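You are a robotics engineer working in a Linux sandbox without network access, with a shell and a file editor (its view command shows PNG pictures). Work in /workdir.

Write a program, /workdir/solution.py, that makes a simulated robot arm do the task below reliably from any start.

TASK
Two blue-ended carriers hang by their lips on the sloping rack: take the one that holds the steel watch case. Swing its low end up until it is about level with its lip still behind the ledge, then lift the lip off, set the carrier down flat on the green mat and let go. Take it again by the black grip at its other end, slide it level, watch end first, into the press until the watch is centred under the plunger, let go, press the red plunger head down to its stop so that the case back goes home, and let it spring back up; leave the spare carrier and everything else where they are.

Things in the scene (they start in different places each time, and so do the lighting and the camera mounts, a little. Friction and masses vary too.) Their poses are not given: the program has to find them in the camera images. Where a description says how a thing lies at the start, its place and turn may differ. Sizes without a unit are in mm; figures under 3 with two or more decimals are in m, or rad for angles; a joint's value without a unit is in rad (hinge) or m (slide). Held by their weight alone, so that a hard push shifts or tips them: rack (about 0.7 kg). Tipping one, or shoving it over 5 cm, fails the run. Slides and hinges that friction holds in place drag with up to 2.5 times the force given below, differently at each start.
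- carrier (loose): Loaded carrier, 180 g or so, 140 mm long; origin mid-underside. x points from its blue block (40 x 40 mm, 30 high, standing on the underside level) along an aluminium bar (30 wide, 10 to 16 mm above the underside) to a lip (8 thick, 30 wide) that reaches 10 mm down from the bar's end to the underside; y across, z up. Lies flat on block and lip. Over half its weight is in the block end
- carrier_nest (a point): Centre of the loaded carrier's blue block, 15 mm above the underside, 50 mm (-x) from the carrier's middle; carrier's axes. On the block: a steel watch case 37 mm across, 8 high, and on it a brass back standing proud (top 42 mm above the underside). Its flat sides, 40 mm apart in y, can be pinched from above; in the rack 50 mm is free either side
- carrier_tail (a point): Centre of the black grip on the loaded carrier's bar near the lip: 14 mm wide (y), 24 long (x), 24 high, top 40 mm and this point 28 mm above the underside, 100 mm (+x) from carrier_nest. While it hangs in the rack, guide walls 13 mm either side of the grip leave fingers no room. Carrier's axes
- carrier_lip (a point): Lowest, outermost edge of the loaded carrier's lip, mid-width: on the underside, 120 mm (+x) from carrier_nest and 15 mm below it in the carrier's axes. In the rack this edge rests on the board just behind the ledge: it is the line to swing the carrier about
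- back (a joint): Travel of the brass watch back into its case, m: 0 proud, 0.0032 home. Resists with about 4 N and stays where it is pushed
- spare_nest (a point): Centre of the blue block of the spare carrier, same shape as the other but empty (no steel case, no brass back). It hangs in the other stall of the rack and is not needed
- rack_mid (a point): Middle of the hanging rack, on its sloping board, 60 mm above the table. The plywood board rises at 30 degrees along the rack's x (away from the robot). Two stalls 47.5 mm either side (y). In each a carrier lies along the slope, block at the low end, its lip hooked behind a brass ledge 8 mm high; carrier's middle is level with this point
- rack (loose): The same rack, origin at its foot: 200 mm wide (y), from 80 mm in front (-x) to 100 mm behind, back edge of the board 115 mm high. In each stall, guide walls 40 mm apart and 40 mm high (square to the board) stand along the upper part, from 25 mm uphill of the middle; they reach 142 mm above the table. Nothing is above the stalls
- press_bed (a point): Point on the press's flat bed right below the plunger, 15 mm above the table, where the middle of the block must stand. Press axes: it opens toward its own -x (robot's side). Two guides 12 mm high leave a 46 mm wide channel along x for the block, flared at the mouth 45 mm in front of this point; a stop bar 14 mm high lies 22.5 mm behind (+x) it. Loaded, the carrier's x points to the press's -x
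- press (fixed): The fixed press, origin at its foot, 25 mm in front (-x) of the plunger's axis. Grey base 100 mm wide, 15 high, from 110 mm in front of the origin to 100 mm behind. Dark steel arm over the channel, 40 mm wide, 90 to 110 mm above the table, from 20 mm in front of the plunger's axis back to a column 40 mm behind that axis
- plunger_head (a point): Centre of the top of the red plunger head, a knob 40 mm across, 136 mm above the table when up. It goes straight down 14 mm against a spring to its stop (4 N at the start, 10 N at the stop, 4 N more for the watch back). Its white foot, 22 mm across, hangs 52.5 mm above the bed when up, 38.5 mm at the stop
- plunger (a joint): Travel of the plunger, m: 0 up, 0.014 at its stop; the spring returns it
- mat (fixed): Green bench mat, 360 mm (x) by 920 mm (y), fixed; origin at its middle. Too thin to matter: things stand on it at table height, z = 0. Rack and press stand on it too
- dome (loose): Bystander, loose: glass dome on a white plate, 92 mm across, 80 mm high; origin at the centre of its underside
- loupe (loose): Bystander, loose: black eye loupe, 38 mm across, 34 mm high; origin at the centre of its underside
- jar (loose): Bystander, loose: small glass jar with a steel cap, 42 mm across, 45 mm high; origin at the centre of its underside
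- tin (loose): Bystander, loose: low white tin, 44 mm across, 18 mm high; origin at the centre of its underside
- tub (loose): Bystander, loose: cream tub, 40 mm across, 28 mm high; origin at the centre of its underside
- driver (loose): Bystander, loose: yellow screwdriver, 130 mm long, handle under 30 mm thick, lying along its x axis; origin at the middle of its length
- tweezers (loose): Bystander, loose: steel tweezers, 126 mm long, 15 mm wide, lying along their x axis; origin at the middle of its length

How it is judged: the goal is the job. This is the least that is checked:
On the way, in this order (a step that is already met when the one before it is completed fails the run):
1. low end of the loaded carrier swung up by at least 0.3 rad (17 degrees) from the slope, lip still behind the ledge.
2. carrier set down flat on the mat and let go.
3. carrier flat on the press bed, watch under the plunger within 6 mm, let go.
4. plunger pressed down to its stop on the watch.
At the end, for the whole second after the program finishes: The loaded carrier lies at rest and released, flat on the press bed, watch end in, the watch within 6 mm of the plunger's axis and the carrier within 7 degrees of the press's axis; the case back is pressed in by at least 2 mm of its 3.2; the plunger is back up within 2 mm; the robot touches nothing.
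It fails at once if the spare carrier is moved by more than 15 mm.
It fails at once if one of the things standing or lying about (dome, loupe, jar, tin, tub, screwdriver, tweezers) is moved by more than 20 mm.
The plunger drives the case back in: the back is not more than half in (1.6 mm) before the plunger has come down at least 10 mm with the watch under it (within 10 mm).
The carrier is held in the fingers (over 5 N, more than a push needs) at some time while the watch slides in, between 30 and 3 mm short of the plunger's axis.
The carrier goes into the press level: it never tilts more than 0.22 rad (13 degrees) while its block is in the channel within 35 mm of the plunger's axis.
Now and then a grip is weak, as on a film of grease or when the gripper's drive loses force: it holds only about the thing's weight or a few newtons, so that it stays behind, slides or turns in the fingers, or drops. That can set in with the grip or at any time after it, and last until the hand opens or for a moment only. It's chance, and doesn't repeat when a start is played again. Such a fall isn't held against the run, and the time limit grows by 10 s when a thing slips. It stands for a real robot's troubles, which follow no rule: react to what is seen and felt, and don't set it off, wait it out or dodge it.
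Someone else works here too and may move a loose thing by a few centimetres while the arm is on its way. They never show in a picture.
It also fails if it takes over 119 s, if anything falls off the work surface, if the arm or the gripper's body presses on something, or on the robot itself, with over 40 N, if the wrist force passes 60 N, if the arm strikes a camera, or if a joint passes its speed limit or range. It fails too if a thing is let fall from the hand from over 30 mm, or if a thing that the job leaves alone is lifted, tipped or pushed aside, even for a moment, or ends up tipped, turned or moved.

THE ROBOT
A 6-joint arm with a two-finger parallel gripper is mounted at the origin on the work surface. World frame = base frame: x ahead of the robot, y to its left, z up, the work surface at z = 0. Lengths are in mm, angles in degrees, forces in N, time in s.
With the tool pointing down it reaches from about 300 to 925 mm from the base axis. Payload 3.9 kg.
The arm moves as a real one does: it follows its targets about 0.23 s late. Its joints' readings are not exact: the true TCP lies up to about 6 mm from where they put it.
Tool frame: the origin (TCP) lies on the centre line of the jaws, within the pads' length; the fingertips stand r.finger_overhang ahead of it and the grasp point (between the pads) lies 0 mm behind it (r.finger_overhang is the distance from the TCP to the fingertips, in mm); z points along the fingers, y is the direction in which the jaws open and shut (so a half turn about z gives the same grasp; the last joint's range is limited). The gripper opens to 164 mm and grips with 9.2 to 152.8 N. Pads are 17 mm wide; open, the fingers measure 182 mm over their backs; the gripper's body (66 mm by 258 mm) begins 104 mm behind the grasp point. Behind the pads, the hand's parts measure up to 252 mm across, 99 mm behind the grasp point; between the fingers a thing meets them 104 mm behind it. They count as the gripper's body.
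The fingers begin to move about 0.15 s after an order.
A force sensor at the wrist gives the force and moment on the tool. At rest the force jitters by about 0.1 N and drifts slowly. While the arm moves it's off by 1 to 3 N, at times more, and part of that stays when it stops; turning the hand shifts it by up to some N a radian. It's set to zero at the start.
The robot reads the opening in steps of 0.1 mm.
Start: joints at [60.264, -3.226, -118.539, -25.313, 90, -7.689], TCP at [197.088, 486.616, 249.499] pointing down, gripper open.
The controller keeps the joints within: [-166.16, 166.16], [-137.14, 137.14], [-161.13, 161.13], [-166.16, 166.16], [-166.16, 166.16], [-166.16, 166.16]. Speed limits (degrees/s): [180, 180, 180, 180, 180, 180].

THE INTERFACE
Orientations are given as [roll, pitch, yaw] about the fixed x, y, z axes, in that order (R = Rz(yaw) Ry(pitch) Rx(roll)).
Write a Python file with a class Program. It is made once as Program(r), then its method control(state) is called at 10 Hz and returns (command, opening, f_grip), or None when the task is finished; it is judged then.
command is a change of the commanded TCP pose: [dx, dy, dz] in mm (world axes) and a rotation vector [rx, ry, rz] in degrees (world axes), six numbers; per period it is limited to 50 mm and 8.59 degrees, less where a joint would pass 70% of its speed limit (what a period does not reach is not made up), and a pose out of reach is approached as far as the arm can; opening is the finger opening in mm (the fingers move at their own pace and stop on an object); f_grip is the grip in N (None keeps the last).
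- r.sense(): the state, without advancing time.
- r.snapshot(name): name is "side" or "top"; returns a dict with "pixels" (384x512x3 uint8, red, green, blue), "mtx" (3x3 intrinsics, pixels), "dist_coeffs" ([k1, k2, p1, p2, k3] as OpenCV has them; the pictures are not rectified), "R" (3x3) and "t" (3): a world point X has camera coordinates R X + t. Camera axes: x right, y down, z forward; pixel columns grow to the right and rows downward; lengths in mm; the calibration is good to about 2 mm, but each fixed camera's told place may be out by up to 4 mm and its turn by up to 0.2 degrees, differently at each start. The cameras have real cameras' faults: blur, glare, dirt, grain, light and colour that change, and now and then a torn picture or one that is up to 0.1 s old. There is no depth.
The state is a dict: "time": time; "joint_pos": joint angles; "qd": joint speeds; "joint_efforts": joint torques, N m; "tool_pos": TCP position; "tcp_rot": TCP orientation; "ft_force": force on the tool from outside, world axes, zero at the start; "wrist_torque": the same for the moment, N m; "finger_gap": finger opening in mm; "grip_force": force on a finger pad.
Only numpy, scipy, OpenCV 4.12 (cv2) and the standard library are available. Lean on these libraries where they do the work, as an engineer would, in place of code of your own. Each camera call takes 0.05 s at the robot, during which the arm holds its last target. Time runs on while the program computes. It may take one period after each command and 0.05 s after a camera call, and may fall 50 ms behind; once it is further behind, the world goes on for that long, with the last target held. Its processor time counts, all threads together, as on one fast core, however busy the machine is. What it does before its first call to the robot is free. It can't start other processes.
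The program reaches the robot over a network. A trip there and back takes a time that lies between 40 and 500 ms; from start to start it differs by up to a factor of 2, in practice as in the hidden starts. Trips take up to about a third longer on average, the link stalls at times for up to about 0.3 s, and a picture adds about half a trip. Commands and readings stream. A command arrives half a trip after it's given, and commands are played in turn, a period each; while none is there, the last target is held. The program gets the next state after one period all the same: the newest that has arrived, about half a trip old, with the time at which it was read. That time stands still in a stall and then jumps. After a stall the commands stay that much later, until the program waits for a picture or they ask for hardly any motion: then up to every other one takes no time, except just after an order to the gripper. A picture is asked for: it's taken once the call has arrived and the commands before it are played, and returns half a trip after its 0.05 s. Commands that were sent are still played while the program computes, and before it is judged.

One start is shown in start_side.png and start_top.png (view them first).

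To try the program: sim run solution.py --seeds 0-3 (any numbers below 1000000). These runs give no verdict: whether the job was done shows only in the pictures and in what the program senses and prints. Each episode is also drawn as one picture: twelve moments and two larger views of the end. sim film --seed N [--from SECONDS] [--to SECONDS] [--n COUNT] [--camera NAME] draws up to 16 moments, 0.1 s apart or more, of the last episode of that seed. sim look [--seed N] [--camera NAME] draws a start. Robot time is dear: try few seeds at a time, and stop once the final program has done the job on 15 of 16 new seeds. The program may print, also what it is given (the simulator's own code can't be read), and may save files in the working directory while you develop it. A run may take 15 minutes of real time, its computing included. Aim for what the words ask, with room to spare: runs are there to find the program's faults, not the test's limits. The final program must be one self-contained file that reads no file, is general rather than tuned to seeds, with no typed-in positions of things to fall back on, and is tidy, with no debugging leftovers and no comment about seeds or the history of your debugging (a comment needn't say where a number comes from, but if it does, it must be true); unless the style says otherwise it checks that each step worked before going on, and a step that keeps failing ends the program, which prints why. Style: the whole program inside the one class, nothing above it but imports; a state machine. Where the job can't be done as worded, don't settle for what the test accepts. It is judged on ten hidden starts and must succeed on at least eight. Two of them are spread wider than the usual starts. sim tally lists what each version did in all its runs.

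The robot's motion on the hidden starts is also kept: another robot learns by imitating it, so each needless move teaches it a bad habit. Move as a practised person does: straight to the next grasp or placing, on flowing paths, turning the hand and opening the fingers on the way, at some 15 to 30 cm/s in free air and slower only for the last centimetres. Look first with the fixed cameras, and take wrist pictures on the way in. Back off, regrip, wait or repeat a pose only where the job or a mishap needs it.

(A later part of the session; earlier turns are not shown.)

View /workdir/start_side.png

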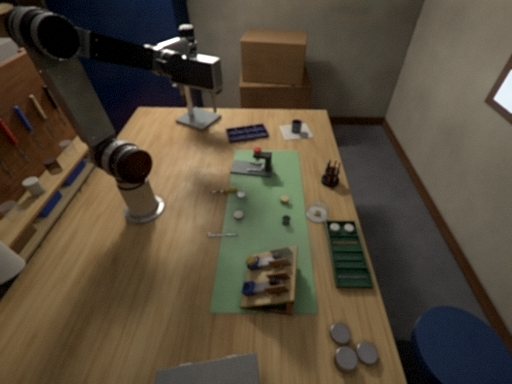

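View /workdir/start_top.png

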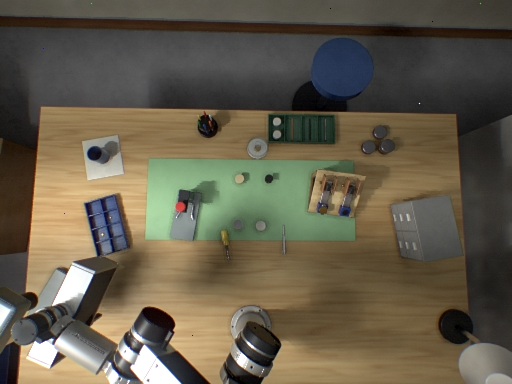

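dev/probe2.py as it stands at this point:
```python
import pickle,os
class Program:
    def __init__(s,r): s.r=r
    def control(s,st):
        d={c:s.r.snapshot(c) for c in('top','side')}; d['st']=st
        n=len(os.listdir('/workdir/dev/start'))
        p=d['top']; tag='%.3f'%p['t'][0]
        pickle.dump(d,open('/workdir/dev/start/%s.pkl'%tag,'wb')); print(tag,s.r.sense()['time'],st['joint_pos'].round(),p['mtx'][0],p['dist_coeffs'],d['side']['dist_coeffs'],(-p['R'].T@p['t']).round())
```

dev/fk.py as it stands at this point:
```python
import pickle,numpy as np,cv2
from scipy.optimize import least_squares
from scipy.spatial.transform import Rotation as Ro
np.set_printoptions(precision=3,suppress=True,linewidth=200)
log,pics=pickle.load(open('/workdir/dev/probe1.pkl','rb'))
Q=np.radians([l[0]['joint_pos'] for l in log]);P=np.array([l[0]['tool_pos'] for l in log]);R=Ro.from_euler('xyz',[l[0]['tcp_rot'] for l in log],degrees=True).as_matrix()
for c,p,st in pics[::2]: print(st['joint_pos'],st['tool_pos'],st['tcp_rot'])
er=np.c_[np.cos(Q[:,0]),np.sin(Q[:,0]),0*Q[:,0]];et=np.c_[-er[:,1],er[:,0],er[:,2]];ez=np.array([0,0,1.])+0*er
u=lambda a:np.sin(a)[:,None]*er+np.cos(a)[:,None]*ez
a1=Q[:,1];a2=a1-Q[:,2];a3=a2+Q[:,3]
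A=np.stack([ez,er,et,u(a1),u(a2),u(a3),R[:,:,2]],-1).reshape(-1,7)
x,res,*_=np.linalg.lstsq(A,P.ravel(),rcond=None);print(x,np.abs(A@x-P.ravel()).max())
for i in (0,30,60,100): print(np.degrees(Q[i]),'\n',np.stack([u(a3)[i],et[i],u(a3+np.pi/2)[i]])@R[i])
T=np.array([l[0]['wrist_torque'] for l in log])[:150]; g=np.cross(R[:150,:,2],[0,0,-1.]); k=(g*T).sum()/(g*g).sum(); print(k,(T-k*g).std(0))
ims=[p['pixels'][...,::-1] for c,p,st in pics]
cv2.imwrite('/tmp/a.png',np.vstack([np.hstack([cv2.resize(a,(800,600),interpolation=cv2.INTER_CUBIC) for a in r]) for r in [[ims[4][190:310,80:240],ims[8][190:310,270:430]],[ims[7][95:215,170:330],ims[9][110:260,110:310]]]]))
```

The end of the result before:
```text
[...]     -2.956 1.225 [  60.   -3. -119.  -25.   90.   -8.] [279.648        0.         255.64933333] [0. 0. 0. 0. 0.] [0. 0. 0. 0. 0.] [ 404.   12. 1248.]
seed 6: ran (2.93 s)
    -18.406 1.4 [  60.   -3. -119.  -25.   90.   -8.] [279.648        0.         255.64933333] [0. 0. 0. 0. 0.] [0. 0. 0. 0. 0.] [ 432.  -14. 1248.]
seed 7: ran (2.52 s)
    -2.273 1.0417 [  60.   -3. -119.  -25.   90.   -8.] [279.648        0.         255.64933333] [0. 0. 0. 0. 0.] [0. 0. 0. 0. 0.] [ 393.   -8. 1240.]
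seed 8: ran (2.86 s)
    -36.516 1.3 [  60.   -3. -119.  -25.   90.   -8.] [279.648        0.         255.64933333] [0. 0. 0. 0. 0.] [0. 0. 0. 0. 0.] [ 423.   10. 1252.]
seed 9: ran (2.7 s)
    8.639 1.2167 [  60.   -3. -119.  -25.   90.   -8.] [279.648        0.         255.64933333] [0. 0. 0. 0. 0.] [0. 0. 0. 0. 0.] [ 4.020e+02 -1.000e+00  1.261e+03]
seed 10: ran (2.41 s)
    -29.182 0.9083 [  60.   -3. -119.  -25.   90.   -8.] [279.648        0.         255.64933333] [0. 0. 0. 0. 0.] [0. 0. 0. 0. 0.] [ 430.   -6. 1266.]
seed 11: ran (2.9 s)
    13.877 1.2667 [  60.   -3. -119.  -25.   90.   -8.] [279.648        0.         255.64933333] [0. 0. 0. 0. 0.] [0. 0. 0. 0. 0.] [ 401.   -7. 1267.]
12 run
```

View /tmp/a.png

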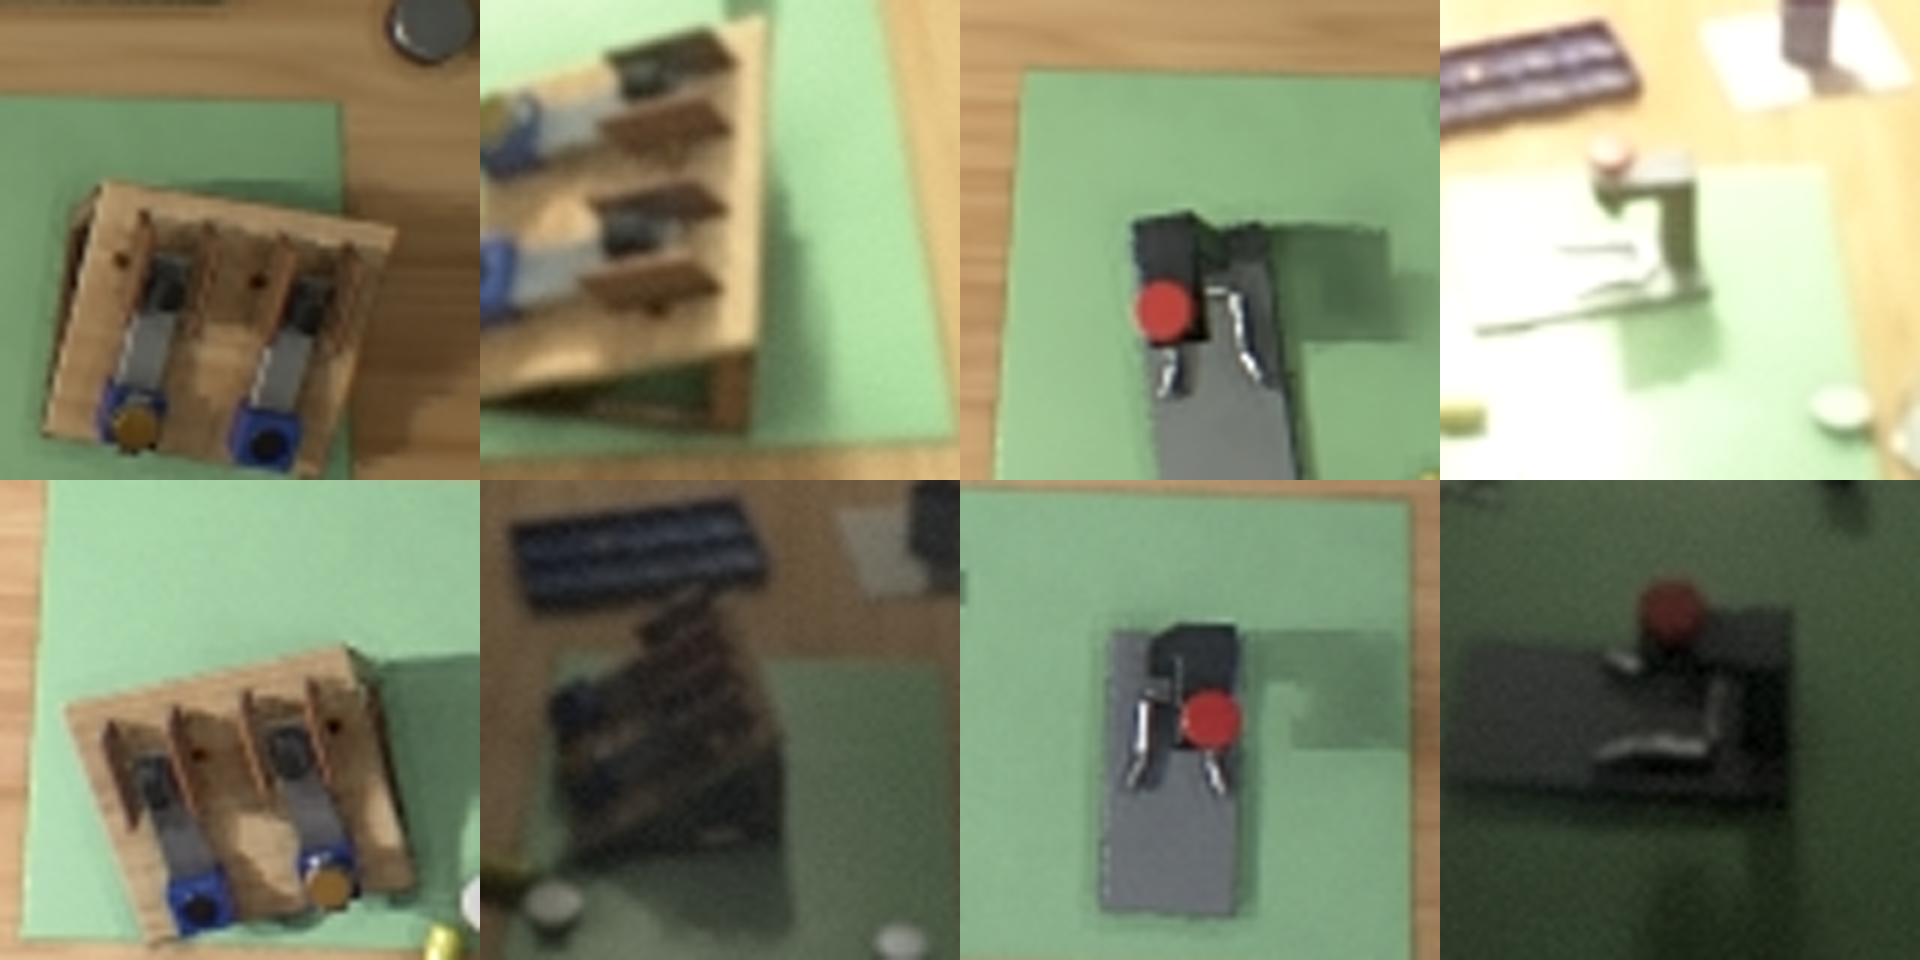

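```bash
cd /workdir; cat > dev/vis.py <<'E'
import cv2
import numpy as np
from scipy.spatial.transform import Rotation


class Vis:
    MAT = (128, 185, 130)
    BLUE, BRASS, STEEL, BLACK = (35, 55, 135), (150, 110, 45), (125, 125, 128), (35, 35, 38)
    PLY, WALL, GREY, RED = (175, 140, 90), (115, 75, 45), (105, 105, 110), (200, 45, 45)
    SLOPE = 30.0
    STALL = 47.5

    # ---- geometry
    @staticmethod
    def frame(x=0.0, y=0.0, z=0.0, yaw=0.0, pitch=0.0, roll=0.0):
        """Homogeneous transform from a position and fixed-axis angles in degrees."""
        pose = np.eye(4)
        pose[:3, :3] = Rotation.from_euler("xyz", [roll, pitch, yaw], degrees=True).as_matrix()
        pose[:3, 3] = x, y, z
        return pose

    @staticmethod
    def apply(pose, points):
        return np.asarray(points, float) @ pose[:3, :3].T + pose[:3, 3]

    @staticmethod
    def yaw_of(pose):
        return np.degrees(np.arctan2(-pose[0, 1], pose[1, 1]))

    @staticmethod
    def nudge(pose, twist):
        """Shift a pose (mm) and turn it about its own origin (degrees), in world axes."""
        moved = pose.copy()
        moved[:3, 3] += twist[:3]
        moved[:3, :3] = cv2.Rodrigues(np.radians(twist[3:]))[0] @ pose[:3, :3]
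        return moved

    # ---- models
    def prism(self, outline, z0, z1, colour, layer, place):
        n = len(outline)
        ring = np.arange(n)
        corners = self.apply(place, np.c_[np.vstack([outline, outline]), np.repeat([z0, z1], n)])
        sides = [np.array([i, (i + 1) % n, (i + 1) % n + n, i + n]) for i in ring]
        return dict(corners=corners, faces=[ring + n, ring[::-1]] + sides, colour=colour, layer=layer)

    def box(self, x0, x1, y0, y1, z0, z1, colour, layer=0, place=np.eye(4)):
        return self.prism([(x0, y0), (x1, y0), (x1, y1), (x0, y1)], z0, z1, colour, layer, place)

    def disc(self, x, radius, z0, z1, colour, layer=0, place=np.eye(4)):
        a = np.linspace(0, 2 * np.pi, 14, endpoint=False)
        return self.prism(np.c_[x + radius * np.cos(a), radius * np.sin(a)], z0, z1, colour, layer, place)

    def model(self, parts):
        corners, faces, part_of, labels, colours = [], [], [], [], [self.MAT]
        for k, part in enumerate(parts):
            first = sum(map(len, corners))
            corners.append(part["corners"])
            for i, face in enumerate(part["faces"]):
                if i < 3 or len(part["faces"]) == 6:
                    colours.append(np.multiply(part["colour"], 1.0 if i == 0 else 0.7))
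                faces.append(face + first)
                part_of.append(k)
                labels.append(len(colours) - 1)
        points = np.vstack(corners)
        a, b, c = (points[[face[i] for face in faces]] for i in range(3))
        return dict(points=points, faces=faces, part_of=np.array(part_of), labels=labels,
                    colours=np.array(colours, np.float32), anchors=a, normals=np.cross(b - a, c - b),
                    centres=np.array([c.mean(0) for c in corners]),
                    layers=np.array([part["layer"] for part in parts]))

    def carrier_parts(self, place=np.eye(4), top=BRASS):
        """Origin under the middle of the block, x toward the lip."""
        parts = [self.box(20, 120, -15, 15, 10, 16, self.STEEL, 2, place),
                 self.box(112, 120, -15, 15, 0, 10, self.STEEL, 1, place),
                 self.box(-20, 20, -20, 20, 0, 30, self.BLUE, 3, place),
                 self.box(88, 112, -7, 7, 16, 40, self.BLACK, 3, place)]
        if top == self.BRASS:
            return parts + [self.disc(0, 18.5, 30, 38, self.STEEL, 4, place),
                            self.disc(0, self.D['back'], 38, 42, top, 5, place)]
        return parts + [self.disc(0, self.D['hole'], 30, 30.5, top, 4, place)]

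    def stall(self, side):
        return self.frame(z=60, pitch=-self.SLOPE) @ self.frame(-50, side * self.STALL)

    def rack_parts(self, side):
        D=self.D
        board = self.frame(z=60, pitch=-self.SLOPE)
        parts = [self.box(D['b0'], D['b1'], -100, 100, -D['bt'], 0, self.PLY, 0, board)]
        for s in (-1, 1):
            parts.append(self.box(D['r0'], D['r1'], s * D['ry'] - D['rw'], s * D['ry'] + D['rw'], 0, 10, self.WALL, -2))
            parts.append(self.box(D['p0'], D['r1'], s * D['ry'] - D['rw'], s * D['ry'] + D['rw'], 10, 100, self.WALL, -1))
            parts += self.carrier_parts(self.stall(s)@self.frame(D['cx']), self.BRASS if s == side else self.BLACK)
            for y in (s * self.STALL - 20 - D['wt'], s * self.STALL + 20):
                parts.append(self.box(25, 95, y, y + D['wt'], 0, 40, self.WALL, 3, board))
        return parts

    def press_parts(self):
        """Origin on the table under the plunger, x toward the column."""
        D=self.D
        parts = [self.box(-135, 75, -50, 50, 0, 15, self.GREY),
                 self.box(22.5, D['sb'], -D['sw'], D['sw'], 15, 29, self.STEEL, 1),
                 self.box(40, D['c1'], -D['cw'], D['cw'], 15, 90, self.BLACK, 2),
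                 self.box(-20, D['c1'], -20, 20, 90, 110, self.BLACK, 7),
                 self.disc(0, 20, D['h0'], 136, self.RED, 8)]
        for s in (-1, 1):
            y = s * (23 + D['gt']/2)
            parts.append(self.box(D['g0'], 22.5, y - D['gt']/2, y + D['gt']/2, 15, 27, self.STEEL, 1))
            parts.append(self.box(-D['fl'], 0, -D['gt']/2, D['gt']/2, 15, 27, self.STEEL, 1, self.frame(D['g0'], y, yaw=-s * D['fa'])))
        return parts

    def hand_parts(self):
        D=self.D
        e=D['cap']
        return [self.box(-33, 33, -129, 129, D['h1'], D['h2'], self.STEEL)]+[
            self.box(s*33-.1, s*33+.1, -129+e, 129-e, D['h1']+D['e1'], D['h2']-D['e2'], self.BLACK, 0) for s in (-1,1)]

    D=dict(back=15.,hole=12.,b0=-92.,b1=110.,bt=10.,r0=-60.,r1=95.,ry=92.,rw=7.,p0=78.,cx=0.,wt=5.,
           sb=28.,sw=23.,c1=75.,cw=20.,h0=122.,gt=6.,g0=-22.,fl=25.,fa=25.,cap=6.,h1=104.,h2=220.,e1=0.,e2=0.)

    # ---- pictures
    @staticmethod
    def project(view, points):
        q = (points - view["eye"]) @ view["KR"].T
        return q[..., :2] / q[..., 2:]

    def develop(self, shot):
        pixels = cv2.undistort(shot["pixels"], shot["mtx"], np.asarray(shot["dist_coeffs"]))
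        view = dict(KR=shot["mtx"] @ shot["R"], eye=-shot["R"].T @ shot["t"], image=pixels.astype(np.float32))
        table = cv2.blur(self.table_map(view, view["image"]), (3, 3)).reshape(-1, 3)
        green = np.log(table[:, 1] + 10) - np.log(table[:, 0] + 10)
        mat = (green > np.percentile(green, 75)) & (table[:, 1] > table[:, 2])
        view["image"] *= (self.MAT / np.median(table[mat], axis=0)).astype(np.float32)
        return view

    GRID = np.stack(np.meshgrid(np.arange(300, 850, 5.0), np.arange(-600, 600, 5.0), [0.0], indexing="ij"), -1)[:, :, 0]

    def table_map(self, view, image):
        return cv2.remap(image, self.project(view, self.GRID).astype(np.float32), None, cv2.INTER_LINEAR)

    def window(self, view, points, margin):
        uv = self.project(view, points)
        low = np.maximum(np.floor(uv.min(0) - margin), 0).astype(int)
        high = np.minimum(np.ceil(uv.max(0) + margin) + 1, view["image"].shape[1::-1]).astype(int)
        return low, high - low

    @staticmethod
    def crop(image, window):
        (u, v), (w, h) = window
        return image[v:v + h, u:u + w]

    def draw(self, model, pose, view, window, fine):
        low, size = window
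        uv = self.project(view, self.apply(pose, model["points"]))
        uv = np.rint(((uv - low + 0.5) * fine - 0.5) * 16).astype(np.int32)
        eye = (view["eye"] - pose[:3, 3]) @ pose[:3, :3]
        facing = np.flatnonzero(((eye - model["anchors"]) * model["normals"]).sum(1) > 0)
        rank = model["layers"] * 1e4 - np.linalg.norm(model["centres"] - eye, axis=1)
        labels = np.zeros(size[::-1] * fine, np.uint8)
        for i in facing[np.argsort(rank[model["part_of"][facing]], kind="stable")]:
            cv2.fillConvexPoly(labels, uv[model["faces"][i]], model["labels"][i], shift=4)
        return labels

    @staticmethod
    def paint(labels, colours, size):
        table = np.zeros((256, 1, colours.shape[1]), np.float32)
        table[:len(colours), 0] = colours
        return cv2.resize(cv2.LUT(cv2.merge([labels] * colours.shape[1]), table), tuple(size), interpolation=cv2.INTER_AREA)

    @staticmethod
    def features(image):
        log = np.log(cv2.GaussianBlur(image, (0, 0), 0.8) + 15)
        return log - 0.7 * log.mean(2, keepdims=True)

    def search(self, model, view, centres, yaws, reach, z=0):
        """Best match of the model among the yaws, within reach (x, y) of the centres."""
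        seen = self.features(view["image"])
        best = (-1, None)
        for x, y in centres:
            span = self.project(view, np.array([[x, y, z], [x + 1, y, z], [x, y + 1, z]]))
            scale = (span[1:] - span[0]).T
            for yaw in yaws:
                pose = self.frame(x, y, z, yaw)
                points = self.apply(pose, model["points"])
                window = self.window(view, points, 3)
                area = self.window(view, points, 3 + np.abs(scale) @ reach)
                template = self.features(self.paint(self.draw(model, pose, view, window, 1), model["colours"], window[1]))
                here = self.crop(seen, area)
                scores = cv2.matchTemplate(here, template, cv2.TM_CCOEFF_NORMED)
                _, score, _, at = cv2.minMaxLoc(scores)
                if score > best[0]:
                    pose[:2, 3] += np.linalg.solve(scale, area[0] + at - window[0])
                    best = (score, pose)
        return best

    def fit(self, model, pose, view, axes, blurs=(2.0, 1.4, 1.0, 0.8, 0.8), hidden=None, behind=None, dbg=None):
        """Refine a pose along the given twists by comparing renderings with the picture."""
        fine = 3
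        window = self.window(view, self.apply(pose, model["points"]), 9)
        size = window[1]
        n = size.prod()
        picture = self.crop(view["image"], window)
        seen = np.ones(size[::-1], np.float32) if hidden is None else 1 - self.crop(hidden, window).astype(np.float32)
        behind = np.ones_like(picture) if behind is None else self.crop(behind, window) + 10
        pixel = np.arange(n).reshape(size[::-1]).repeat(fine, 0).repeat(fine, 1)
        for blur in blurs:
            soften = lambda image, sigma=blur: cv2.GaussianBlur(image, (0, 0), sigma).reshape(n, -1)
            labels = self.draw(model, pose, view, window, fine)
            used = np.flatnonzero(np.bincount(labels.ravel()))
            index = np.searchsorted(used, np.arange(256))
            cover = np.bincount((pixel * len(used) + index[labels]).ravel(), minlength=n * len(used))
            cover = (cover.astype(np.float32) / fine ** 2).reshape(size[1], size[0], -1)
            inside = (cover[..., 0] < 1).astype(np.uint8)
            clear = (seen * (1 - cv2.dilate(inside, np.ones((3, 3)))))[..., None] + 1e-4
            ground = behind * (soften(picture * clear, 2.5) / soften(behind * clear, 2.5)).reshape(picture.shape)
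            target = soften(picture, np.sqrt(blur ** 2 - view.get("blur", 0.5) ** 2))
            faces = soften(cover)[:, 1:]
            bare = target - soften(cover[..., :1] * ground)
            near = (cv2.dilate(inside, np.ones((7, 7))) * (soften(seen) > 0.9).reshape(seen.shape)).ravel().astype(np.float32)
            level = soften(target.mean(1).reshape(seen.shape), 1.5)[:, 0] + 25
            nominal = model["colours"][used[1:]]
            weight = near / level ** 2
            hold = 0.5 / 100 ** 2
            for _ in range(2):
                normal = (faces.T * weight) @ faces + hold * np.eye(len(nominal))
                colours = np.linalg.solve(normal, (faces.T * weight) @ bare + hold * nominal).astype(np.float32)
                rest = bare - faces @ colours
                hue = target / (np.linalg.norm(target, axis=1, keepdims=True) + 1)
                flatten = lambda d: d - self.K * hue * (d * hue).sum(-1, keepdims=True)
                error = np.linalg.norm(flatten(rest), axis=1) / level
                weight = near / level ** 2 / (1 + (error / (2 * np.median(error[near > 0]))) ** 2)
            table = np.zeros((used[-1] + 1, 4), np.float32)
            table[used[1:], :3] = colours
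            table[0, 3] = 1
            missing = np.setdiff1d(np.arange(len(model["colours"])), used)
            table = np.vstack([table, np.zeros((len(model["colours"]) - len(table), 4), np.float32)])
            table[missing, :3] = model["colours"][missing]
            slopes = []
            for axis in axes:
                ahead, back = (self.paint(self.draw(model, self.nudge(pose, s * axis), view, window, fine), table, size) for s in (1, -1))
                change = (ahead - back) / 2
                slope = soften(change[..., :3] + change[..., 3:] * ground)
                slopes.append(flatten(slope - faces @ np.linalg.solve(normal, (faces.T * weight) @ slope)).ravel())
            slopes = np.array(slopes)
            weighted = slopes * weight.repeat(3)
            noise = np.mean(error[near > 0] ** 2)
            info = weighted @ slopes.T / noise + 0.2 * np.eye(len(axes))
            step = np.clip(np.linalg.solve(info, weighted @ flatten(rest).ravel() / noise) * self.G, -4, 4)
            pose = self.nudge(pose, step @ axes)
            if dbg is not None: dbg.setdefault('steps',[]).append(step.round(2))
        if dbg is not None: dbg.update(pic=picture,syn=(target-rest).reshape(picture.shape),near=near.reshape(seen.shape),rest=rest.reshape(picture.shape),info=info,err=error[near>0])
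        table[:, 3] = 0
        table[used[1:], 3] = (faces.T @ near)
        return dict(pose=pose, error=np.sqrt(noise), colours=table[:, :3], area=table[:, 3])
    K=0.6; G=1.0
    PLANAR = np.array([[2, 0, 0, 0, 0, 0], [0, 2, 0, 0, 0, 0], [0, 0, 0, 0, 0, 1.5]], float)
E
cat > dev/t1.py <<'E'
import sys,pickle,time;sys.path.insert(0,'/workdir/dev')
from vis import *
cv2.setNumThreads(1)
np.set_printoptions(precision=2,suppress=True,linewidth=200)
V=Vis(); racks={s:V.model(V.rack_parts(s)) for s in(-1,1)}; press=V.model(V.press_parts())
tiles=[];out={}
def tile(d):
    f=lambda a:cv2.resize(np.clip(a,0,255).astype(np.uint8)[...,::-1],(300,300),interpolation=cv2.INTER_CUBIC)
    return np.vstack([f(d['pic']),f(d['syn']),f(128+2*d['rest']*d['near'][...,None])])
for s in range(12):
    d=pickle.load(open(f'/workdir/dev/start/s{s}.pkl','rb')); t0=time.process_time()
    top=V.develop(d['top']); side=V.develop(d['side']); side['blur']=.75
    cs=[(600,y) for y in range(-450,451,180)]
    sr,pr=V.search(racks[1],top,cs,range(-32,33,8),(180,100)); t1=time.process_time()
    sp,pp=V.search(press,top,cs,range(-32,33,8),(200,100)); t2=time.process_time()
    ds={k:{} for k in(1,-1,0)}
    fr={k:V.fit(racks[k],pr,top,V.PLANAR,dbg=ds[k]) for k in(1,-1)}; k=min(fr,key=lambda k:fr[k]['error']); t3=time.process_time()
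    fp=V.fit(press,pp,top,V.PLANAR,dbg=ds[0]); t4=time.process_time()
    P=lambda p:np.r_[p[:2,3],V.yaw_of(p)]
    r2=V.fit(racks[k],fr[k]['pose'],side,V.PLANAR,blurs=(2,1.5,1.1,1.1,1.1));p2=V.fit(press,fp['pose'],side,V.PLANAR,blurs=(2,1.5,1.1,1.1,1.1))
    print(s,'%.2f %.2f'%(sr,sp),k,'%.3f %.3f'%(fr[k]['error'],fr[-k]['error']),P(fr[k]['pose']),P(fr[k]['pose'])-P(pr),P(r2['pose'])-P(fr[k]['pose']),'|',P(fp['pose']),P(fp['pose'])-P(pp),P(p2['pose'])-P(fp['pose']),np.diff([t0,t1,t2,t3,t4]))
    if s<2: print(ds[k]['steps'],ds[0]['steps'])
    tiles.append(np.hstack([tile(ds[k]),tile(ds[0])])); out[s]=(k,fr[k]['pose'],fp['pose'])
pickle.dump(out,open('/workdir/dev/init.pkl','wb'))
cv2.imwrite('/tmp/a.png',np.vstack([np.hstack([tiles[i] for i in r]) for r in((0,3,7),(8,10,11))]))
E
OMP_NUM_THREADS=1 OPENBLAS_NUM_THREADS=1 python3 dev/t1.py
```

View /tmp/a.png

```text
0 0.68 0.87 1 0.108 0.109 [566.96 284.2  -14.51] [ 7.5  -2.65  1.49] [-3.11 -4.53  1.93] | [ 593.95 -369.19    6.95] [ 2.52 -4.65 -1.05] [-3.53 -5.66  0.95] [0.3  0.22 0.26 0.05]
[array([ 1.9 , -0.68,  0.54]), array([ 0.65, -0.37,  0.31]), array([ 0.53, -0.18,  0.07]), array([ 0.38, -0.05,  0.01]), array([ 0.29, -0.04,  0.07])] [array([ 0.49, -1.31, -0.03]), array([ 0.39, -0.59, -0.24]), array([ 0.2 , -0.28, -0.22]), array([ 0.08, -0.11, -0.1 ]), array([ 0.1 , -0.04, -0.11])]
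1 0.70 0.62 -1 0.079 0.083 [ 484.58 -212.12   13.04] [ 8.13 -3.02 -2.96] [ 7.34 -9.   -0.49] | [491.26 405.67  -2.67] [7.52 4.64 5.33] [  8.08 -11.72   0.54] [0.28 0.23 0.22 0.05]
[array([ 1.62, -1.3 , -0.97]), array([ 1.08, -0.35, -0.52]), array([ 0.67,  0.01, -0.24]), array([ 0.46,  0.08, -0.19]), array([ 0.24,  0.05, -0.06])] [array([2.21, 1.02, 2.07]), array([0.79, 0.75, 0.92]), array([0.37, 0.35, 0.43]), array([0.24, 0.13, 0.06]), array([0.15, 0.07, 0.07])]
2 0.61 0.89 -1 0.174 0.177 [544.22 200.99 -13.16] [7.45 1.47 2.84] [ 3.98 -3.01  2.43] | [ 528.04 -250.53  -16.72] [ 7.35 -0.17 -0.72] [ 4.41 -1.37  1.24] [0.32 0.23 0.23 0.06]
3 0.79 0.66 1 0.107 0.110 [ 469.68 -246.2     1.51] [7.8  1.   1.51] [2.8  0.13 1.36] | [666.36 212.   -10.46] [-4.17  2.92 -2.46] [ 1.8  -1.81  0.42] [0.41 0.34 0.3  0.1 ]
4 0.48 0.82 -1 0.143 0.144 [653.48 178.46 -14.3 ] [ 6.   -1.68  1.7 ] [-0.54 -6.3   1.63] | [ 611.04 -217.63  -11.71] [ 2.48 -1.82 -3.71] [-1.15 -6.67  1.59] [0.45 0.35 0.37 0.09]
5 0.54 0.89 -1 0.095 0.095 [576.42 277.64 -13.61] [ 3.61 -0.95  2.39] [2.64 2.42 1.38] | [ 509.08 -339.3    -3.77] [ 6.38  8.63 -3.77] [ 1.17 -3.15  0.23] [0.43 0.34 0.39 0.08]
6 0.67 0.90 1 0.152 0.157 [485.96 257.33 -14.3 ] [8.61 0.72 1.7 ] [ 7.96 -0.   -0.08] | [ 596.74 -357.74  -12.14] [0.37 6.75 3.86] [ 3.84  0.21 -0.27] [0.27 0.21 0.2  0.05]
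7 0.65 0.81 1 0.117 0.120 [ 524.27 -343.76   -7.7 ] [8.54 1.68 0.3 ] [-0.73 -0.13  0.42] | [520.7  301.47  11.71] [ 4.02 -4.51  3.71] [-1.45  3.45 -3.03] [0.25 0.21 0.23 0.05]
8 0.71 0.77 1 0.249 0.255 [490.57 161.75  -2.7 ] [10.14  0.66 -2.7 ] [ 2.26 -2.4   1.3 ] | [ 648.19 -170.97   -9.13] [-4.52  4.3  -1.13] [ 0.68 -2.84  0.81] [0.32 0.24 0.18 0.05]
9 0.55 0.76 -1 0.097 0.098 [ 606.77 -210.39    7.8 ] [ 0.48 -4.06 -0.2 ] [-4.92 -3.22 -0.27] | [609.21 213.3   14.97] [ 1.65  7.04 -1.03] [-8.43 -1.24 -2.14] [0.29 0.25 0.22 0.06]
10 0.58 0.91 -1 0.126 0.128 [454.26 278.47  13.11] [10.89 -2.32 -2.89] [-3.55 -3.22  0.68] | [ 532.76 -273.66   -1.62] [ 6.32  1.48 -1.62] [-2.86 -0.42  0.25] [0.3  0.24 0.24 0.06]
11 0.48 0.70 -1 0.093 0.094 [487.48 171.4  -15.32] [9.29 0.75 0.68] [6.85 3.45 0.61] | [ 629.7  -277.29  -10.68] [-2.61  2.98 -2.68] [ 4.04 -0.3  -1.26] [0.3  0.26 0.24 0.05]
```

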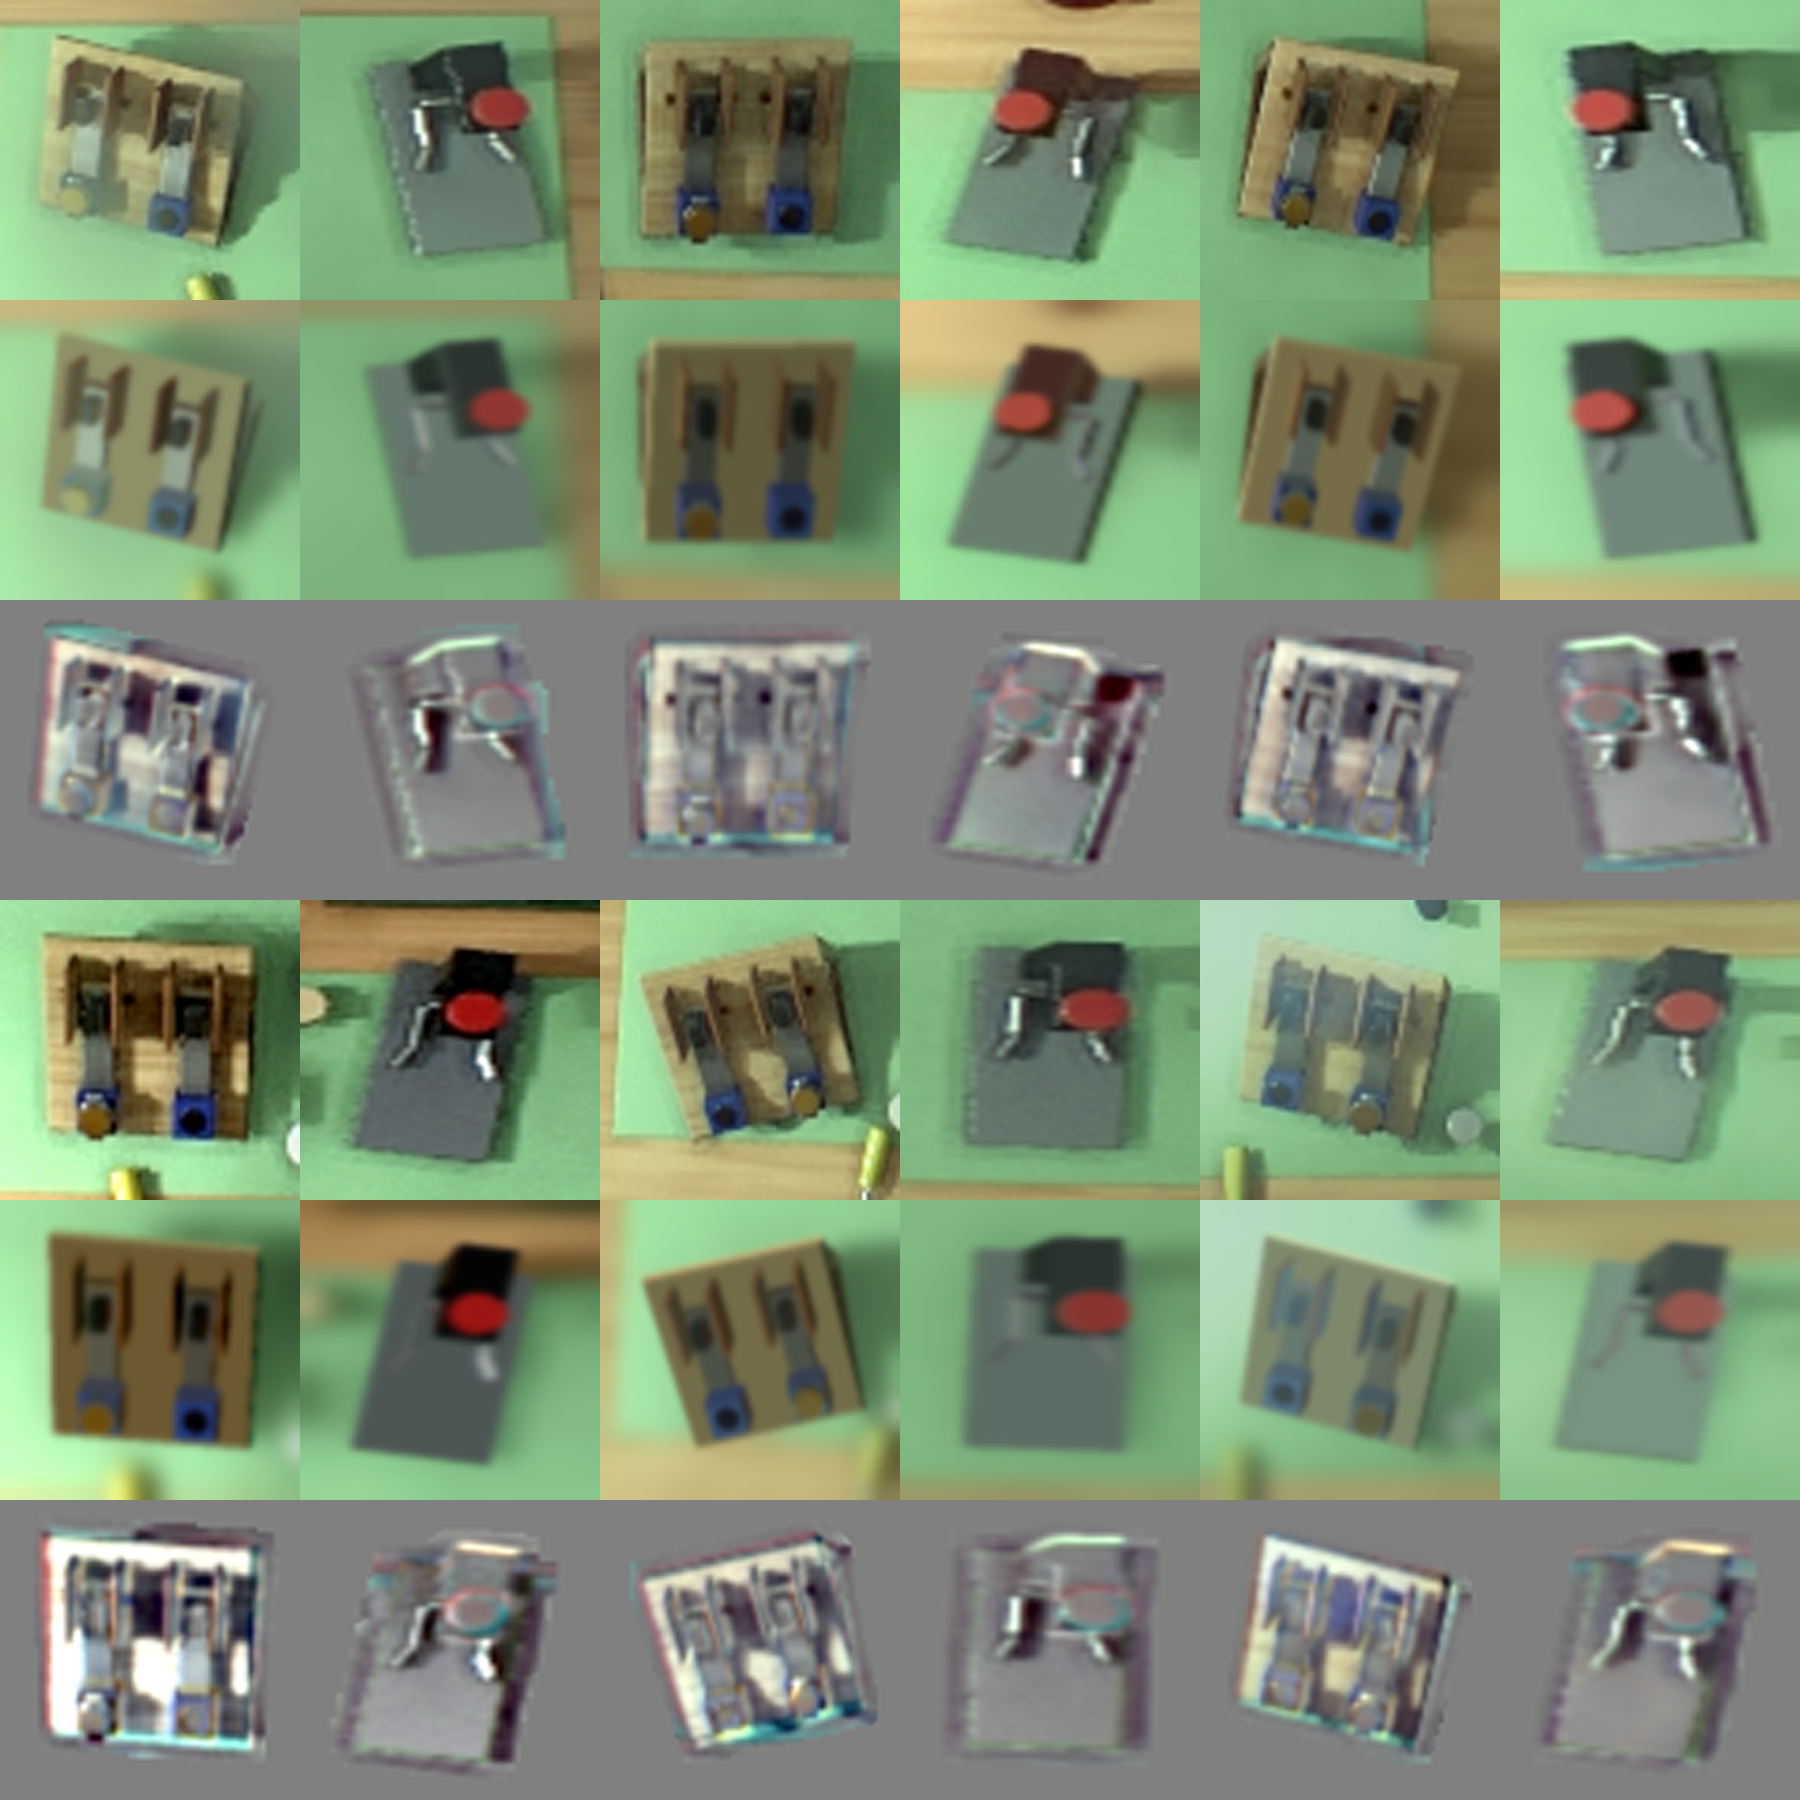

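```bash
cd /workdir; cat > dev/t2.py <<'E'
import sys,pickle,time;sys.path.insert(0,'/workdir/dev')
from vis import *
V=Vis(); init=pickle.load(open('dev/init.pkl','rb'))
tops={s:V.develop(pickle.load(open(f'/workdir/dev/start/s{s}.pkl','rb'))['top']) for s in init}
def avg(fr,xr,yr,which,flip=False):
    xs=np.arange(xr[1],xr[0],-.4);ys=np.arange(yr[1],yr[0],-.4);acc=0
    for s,v in tops.items():
        k=init[s][0] if flip else 1
        G=np.stack(np.meshgrid(xs,ys*k,[0.],indexing='ij'),-1)[:,:,0]
        acc=acc+cv2.remap(v['image'],V.project(v,V.apply(init[s][which]@fr,G)).astype(np.float32),None,cv2.INTER_CUBIC)
    im=np.clip(acc/len(tops)*1.3,0,255).astype(np.uint8)[...,::-1].copy()
    for x in range(-140,140,20):
        r=int((xr[1]-x)/.4); im[r:r+1,::6]=255 if r>=0 else im[r:r+1,::6]; cv2.putText(im,str(x),(0,r),0,.4,(0,0,255))
    for y in range(-120,140,20):
        c=int((yr[1]-y)/.4)
        if c>=0: im[::6,c:c+1]=255; cv2.putText(im,str(y),(c,10),0,.4,(0,0,255))
    return im
B=V.frame(z=60,pitch=-30)
r1=np.hstack([avg(B@V.frame(z=z),(-110,130),(-120,120),1,True) for z in(0,30,41)])
r2=np.hstack([avg(V.frame(z=z),(-150,90),(-80,80),2) for z in(15,27,110,136)]); r2=np.pad(r2,((0,0),(0,r1.shape[1]-r2.shape[1]),(0,0)))
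cv2.imwrite('/tmp/a.png',np.vstack([r1,r2]))
E
python3 dev/t2.py
```

View /tmp/a.png

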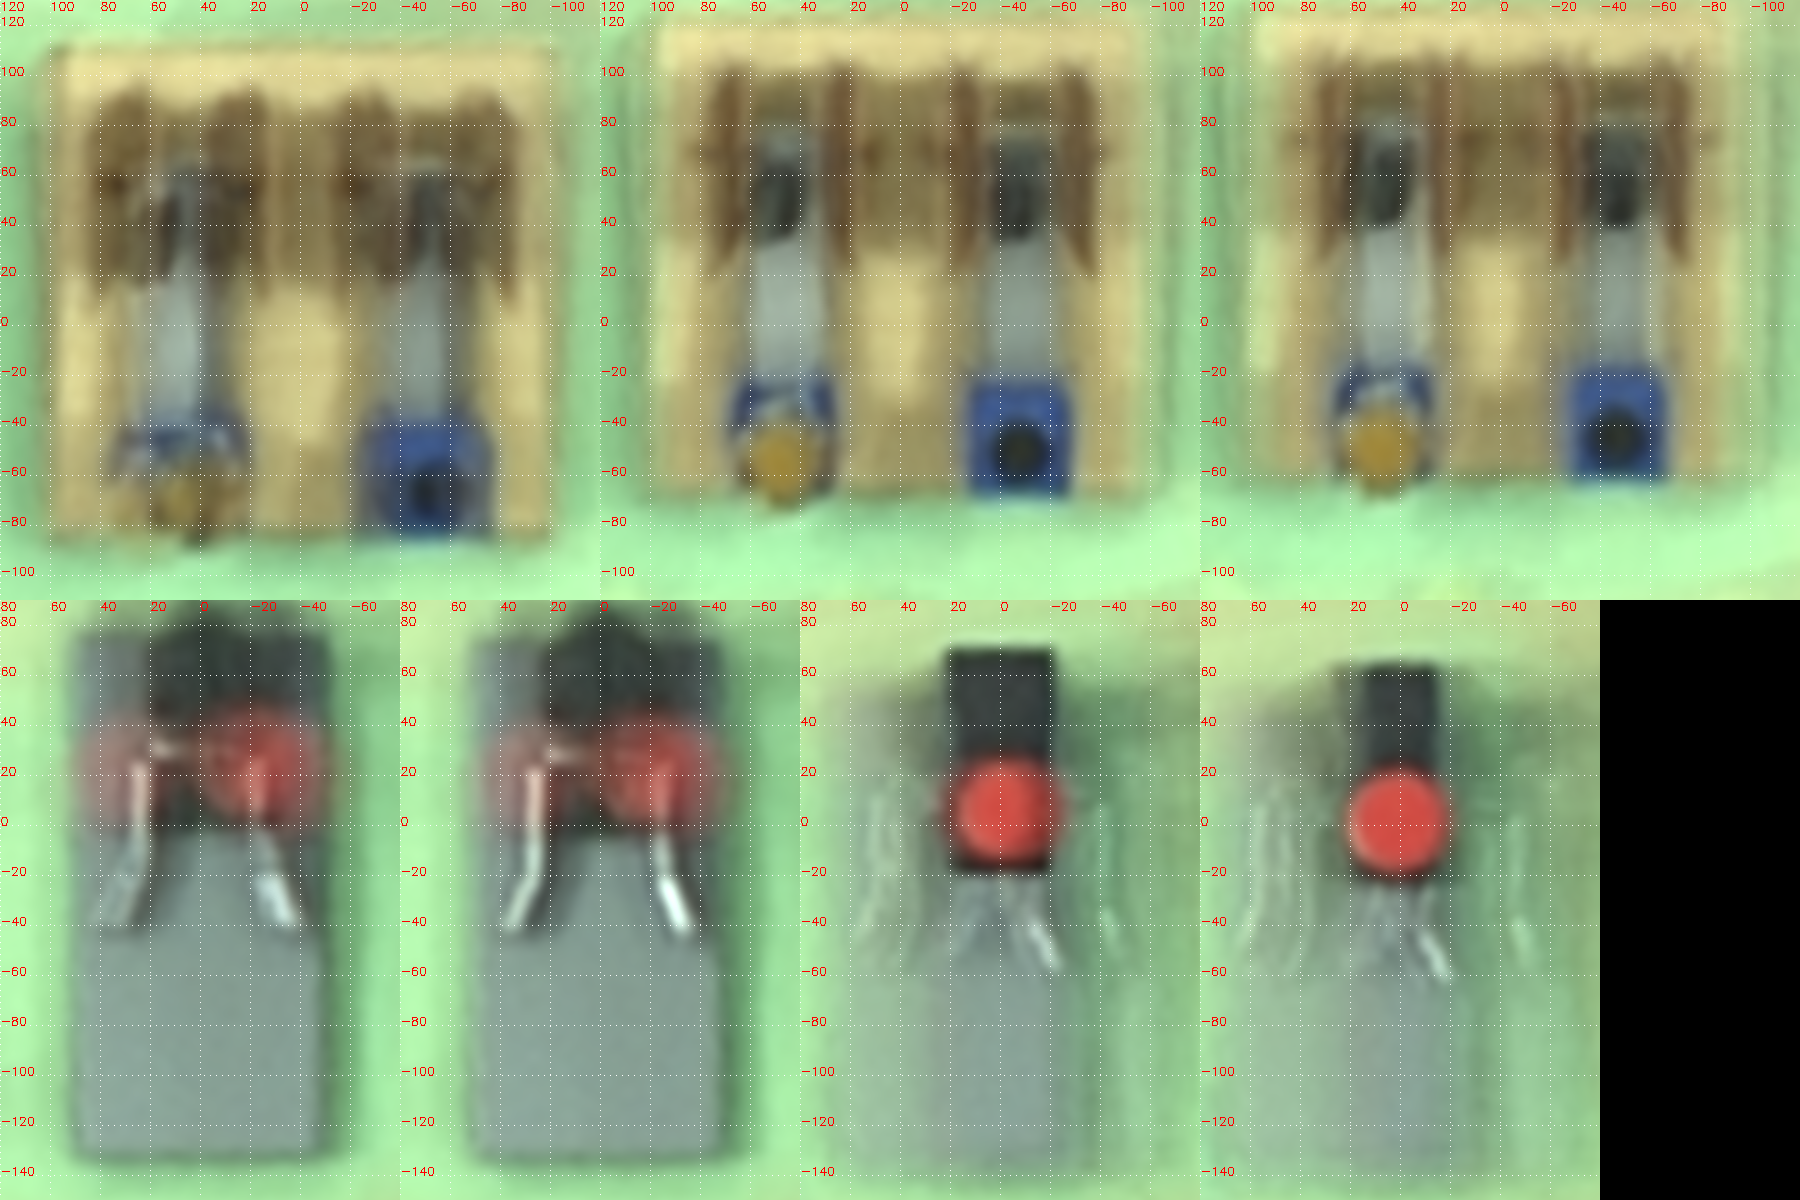

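```bash
cd /workdir; python3 - <<'E'
s=open('dev/vis.py').read()
s=s.replace("b0=-92.","b0=-85.").replace("c1=75.","c1=70.").replace("fa=25.","fa=22.").replace("gt=6.","gt=5.").replace("MAT = (128, 185, 130)","MAT = (130, 175, 130)")
s=s.replace("soften(picture * clear, 2.5) / soften(behind * clear, 2.5)","soften(picture * clear, self.BS) / soften(behind * clear, self.BS)").replace("+ 1e-4\n","+ 1e-5\n")
s=s.replace("reshape(seen.shape), 1.5)[:, 0] + 25","reshape(seen.shape), self.LS)[:, 0] + 25").replace("K=0.6; G=1.0","K=0.85; G=1.4; BS=1.5; LS=4.; RB=2.; NEAR=5").replace("(2 * np.median","(self.RB * np.median").replace("np.ones((7, 7))","np.ones((self.NEAR, self.NEAR))")
open('dev/vis.py','w').write(s)
E
cat > dev/t3.py <<'E'
import sys,pickle,time;sys.path.insert(0,'/workdir/dev')
from vis import *
np.set_printoptions(precision=2,suppress=True,linewidth=200)
V=Vis(); init=pickle.load(open('dev/init.pkl','rb'))
tops={s:V.develop(pickle.load(open(f'/workdir/dev/start/s{s}.pkl','rb'))['top']) for s in init}
racks={s:V.model(V.rack_parts(s)) for s in(-1,1)}; press=V.model(V.press_parts())
def cen(v,F,f,r):
    g=np.arange(-r,r+.1,.5);G=np.stack(np.meshgrid(g,g,[0.],indexing='ij'),-1)[:,:,0]
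    im=cv2.remap(v['image'],V.project(v,V.apply(F,G)).astype(np.float32),None,cv2.INTER_CUBIC);a=f(im)
    a=a/np.percentile(a,92); w=np.clip((a-.35)/.3,0,1)*(np.hypot(G[...,0],G[...,1])<r); return (G*w[...,None]).sum((0,1))[:2]/w.sum()
red=lambda i:i[...,0]-np.maximum(i[...,1],i[...,2]); 
def blue(i):
    a=i[...,2]-i[...,0]; a=cv2.morphologyEx(a,cv2.MORPH_CLOSE,np.ones((60,60)),borderType=cv2.BORDER_CONSTANT,borderValue=-999) ; return a
for K,BS,LS,RB in [(.6,2.5,1.5,2),(.6,1.5,4,2),(.85,1.5,4,2),(.95,1.5,4,2),(.85,1.,4,2),(.85,1.5,1.5,2),(.85,1.5,4,1),(.85,1.5,4,5),(.3,1.2,4,2)]:
    V.K,V.BS,V.LS,V.RB=K,BS,LS,RB;E=[]
    for s,v in tops.items():
        k,pr,pp=init[s]
        f=[V.fit(press,V.nudge(pp,np.array([3,3,0,0,0,2.])*g),v,V.PLANAR)['pose'] for g in(1,-1)]
        r=[V.fit(racks[k],V.nudge(pr,np.array([3,3,0,0,0,2.])*g),v,V.PLANAR)['pose'] for g in(1,-1)]
        P=lambda p:np.r_[p[:2,3],V.yaw_of(p)]
        # the spare's pocket as a reference
        F=r[0]@V.stall(-k)@V.frame(z=30); h=cen(v,F,lambda i:np.percentile(i[...,2],80)-i[...,2],16)
        E.append(np.r_[cen(v,f[0]@V.frame(z=135),red,30),h,P(f[0])-P(f[1]),P(r[0])-P(r[1]),V.yaw_of(f[0])-V.yaw_of(pp),V.yaw_of(r[0])-V.yaw_of(pr)])
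    E=np.array(E);print(K,BS,LS,RB,'\n mean',E.mean(0),'\n std ',E.std(0))
E
OPENBLAS_NUM_THREADS=1 python3 dev/t3.py
```

```text
0.6 2.5 1.5 2 
 mean [ 0.69  0.58 -0.36  0.79 -0.02  0.04  0.03 -0.03  0.16  0.14 -0.15  0.18] 
 std  [0.69 0.41 1.58 1.05 0.04 0.06 0.06 0.18 0.23 0.18 0.4  0.35]
0.6 1.5 4 2 
 mean [ 0.72  0.42 -0.49  0.78  0.02  0.    0.04  0.03  0.21  0.17 -0.27  0.22] 
 std  [0.65 0.36 1.34 1.13 0.04 0.05 0.05 0.16 0.25 0.19 0.52 0.35]
0.85 1.5 4 2 
 mean [ 0.29  0.53 -1.59 -0.11 -0.02  0.01  0.01  0.    0.09  0.09 -0.24  0.62] 
 std  [0.74 0.29 0.81 0.8  0.04 0.07 0.04 0.06 0.13 0.19 0.65 0.43]
0.95 1.5 4 2 
 mean [-0.05  0.53 -1.9  -0.5   0.02  0.05  0.02  0.08  0.1   0.08 -0.26  0.79] 
 std  [0.79 0.33 0.75 0.77 0.07 0.08 0.06 0.12 0.2  0.12 0.74 0.53]
0.85 1.0 4 2 
 mean [ 0.27  0.5  -1.66 -0.11 -0.01  0.   -0.01  0.01  0.11  0.1  -0.29  0.6 ] 
 std  [0.7  0.28 0.8  0.8  0.07 0.04 0.04 0.13 0.15 0.22 0.67 0.43]
0.85 1.5 1.5 2 
 mean [ 0.25  0.54 -1.68 -0.08  0.    0.02  0.03  0.03  0.14  0.12 -0.24  0.61] 
 std  [0.76 0.29 0.83 0.77 0.04 0.06 0.05 0.11 0.25 0.25 0.66 0.44]
0.85 1.5 4 1 
 mean [ 0.16  0.43 -1.3  -0.3   0.05  0.12  0.04  0.07  0.17  0.11 -0.23  0.71] 
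 std  [0.81 0.27 0.85 0.82 0.07 0.09 0.05 0.12 0.21 0.13 0.65 0.45]
0.85 1.5 4 5 
 mean [ 0.34  0.66 -1.97  0.07  0.02  0.    0.01  0.02 -0.01  0.04 -0.29  0.41] 
 std  [0.73 0.42 0.98 0.88 0.06 0.07 0.04 0.14 0.04 0.1  0.69 0.48]
0.3 1.2 4 2 
 mean [ 0.91  0.31  0.35  1.57  0.01  0.17 -0.16  0.06  0.45  0.45 -0.32  0.08] 
 std  [0.62 0.43 1.87 1.63 0.07 0.57 0.63 0.47 0.49 0.38 0.48 0.43]
```

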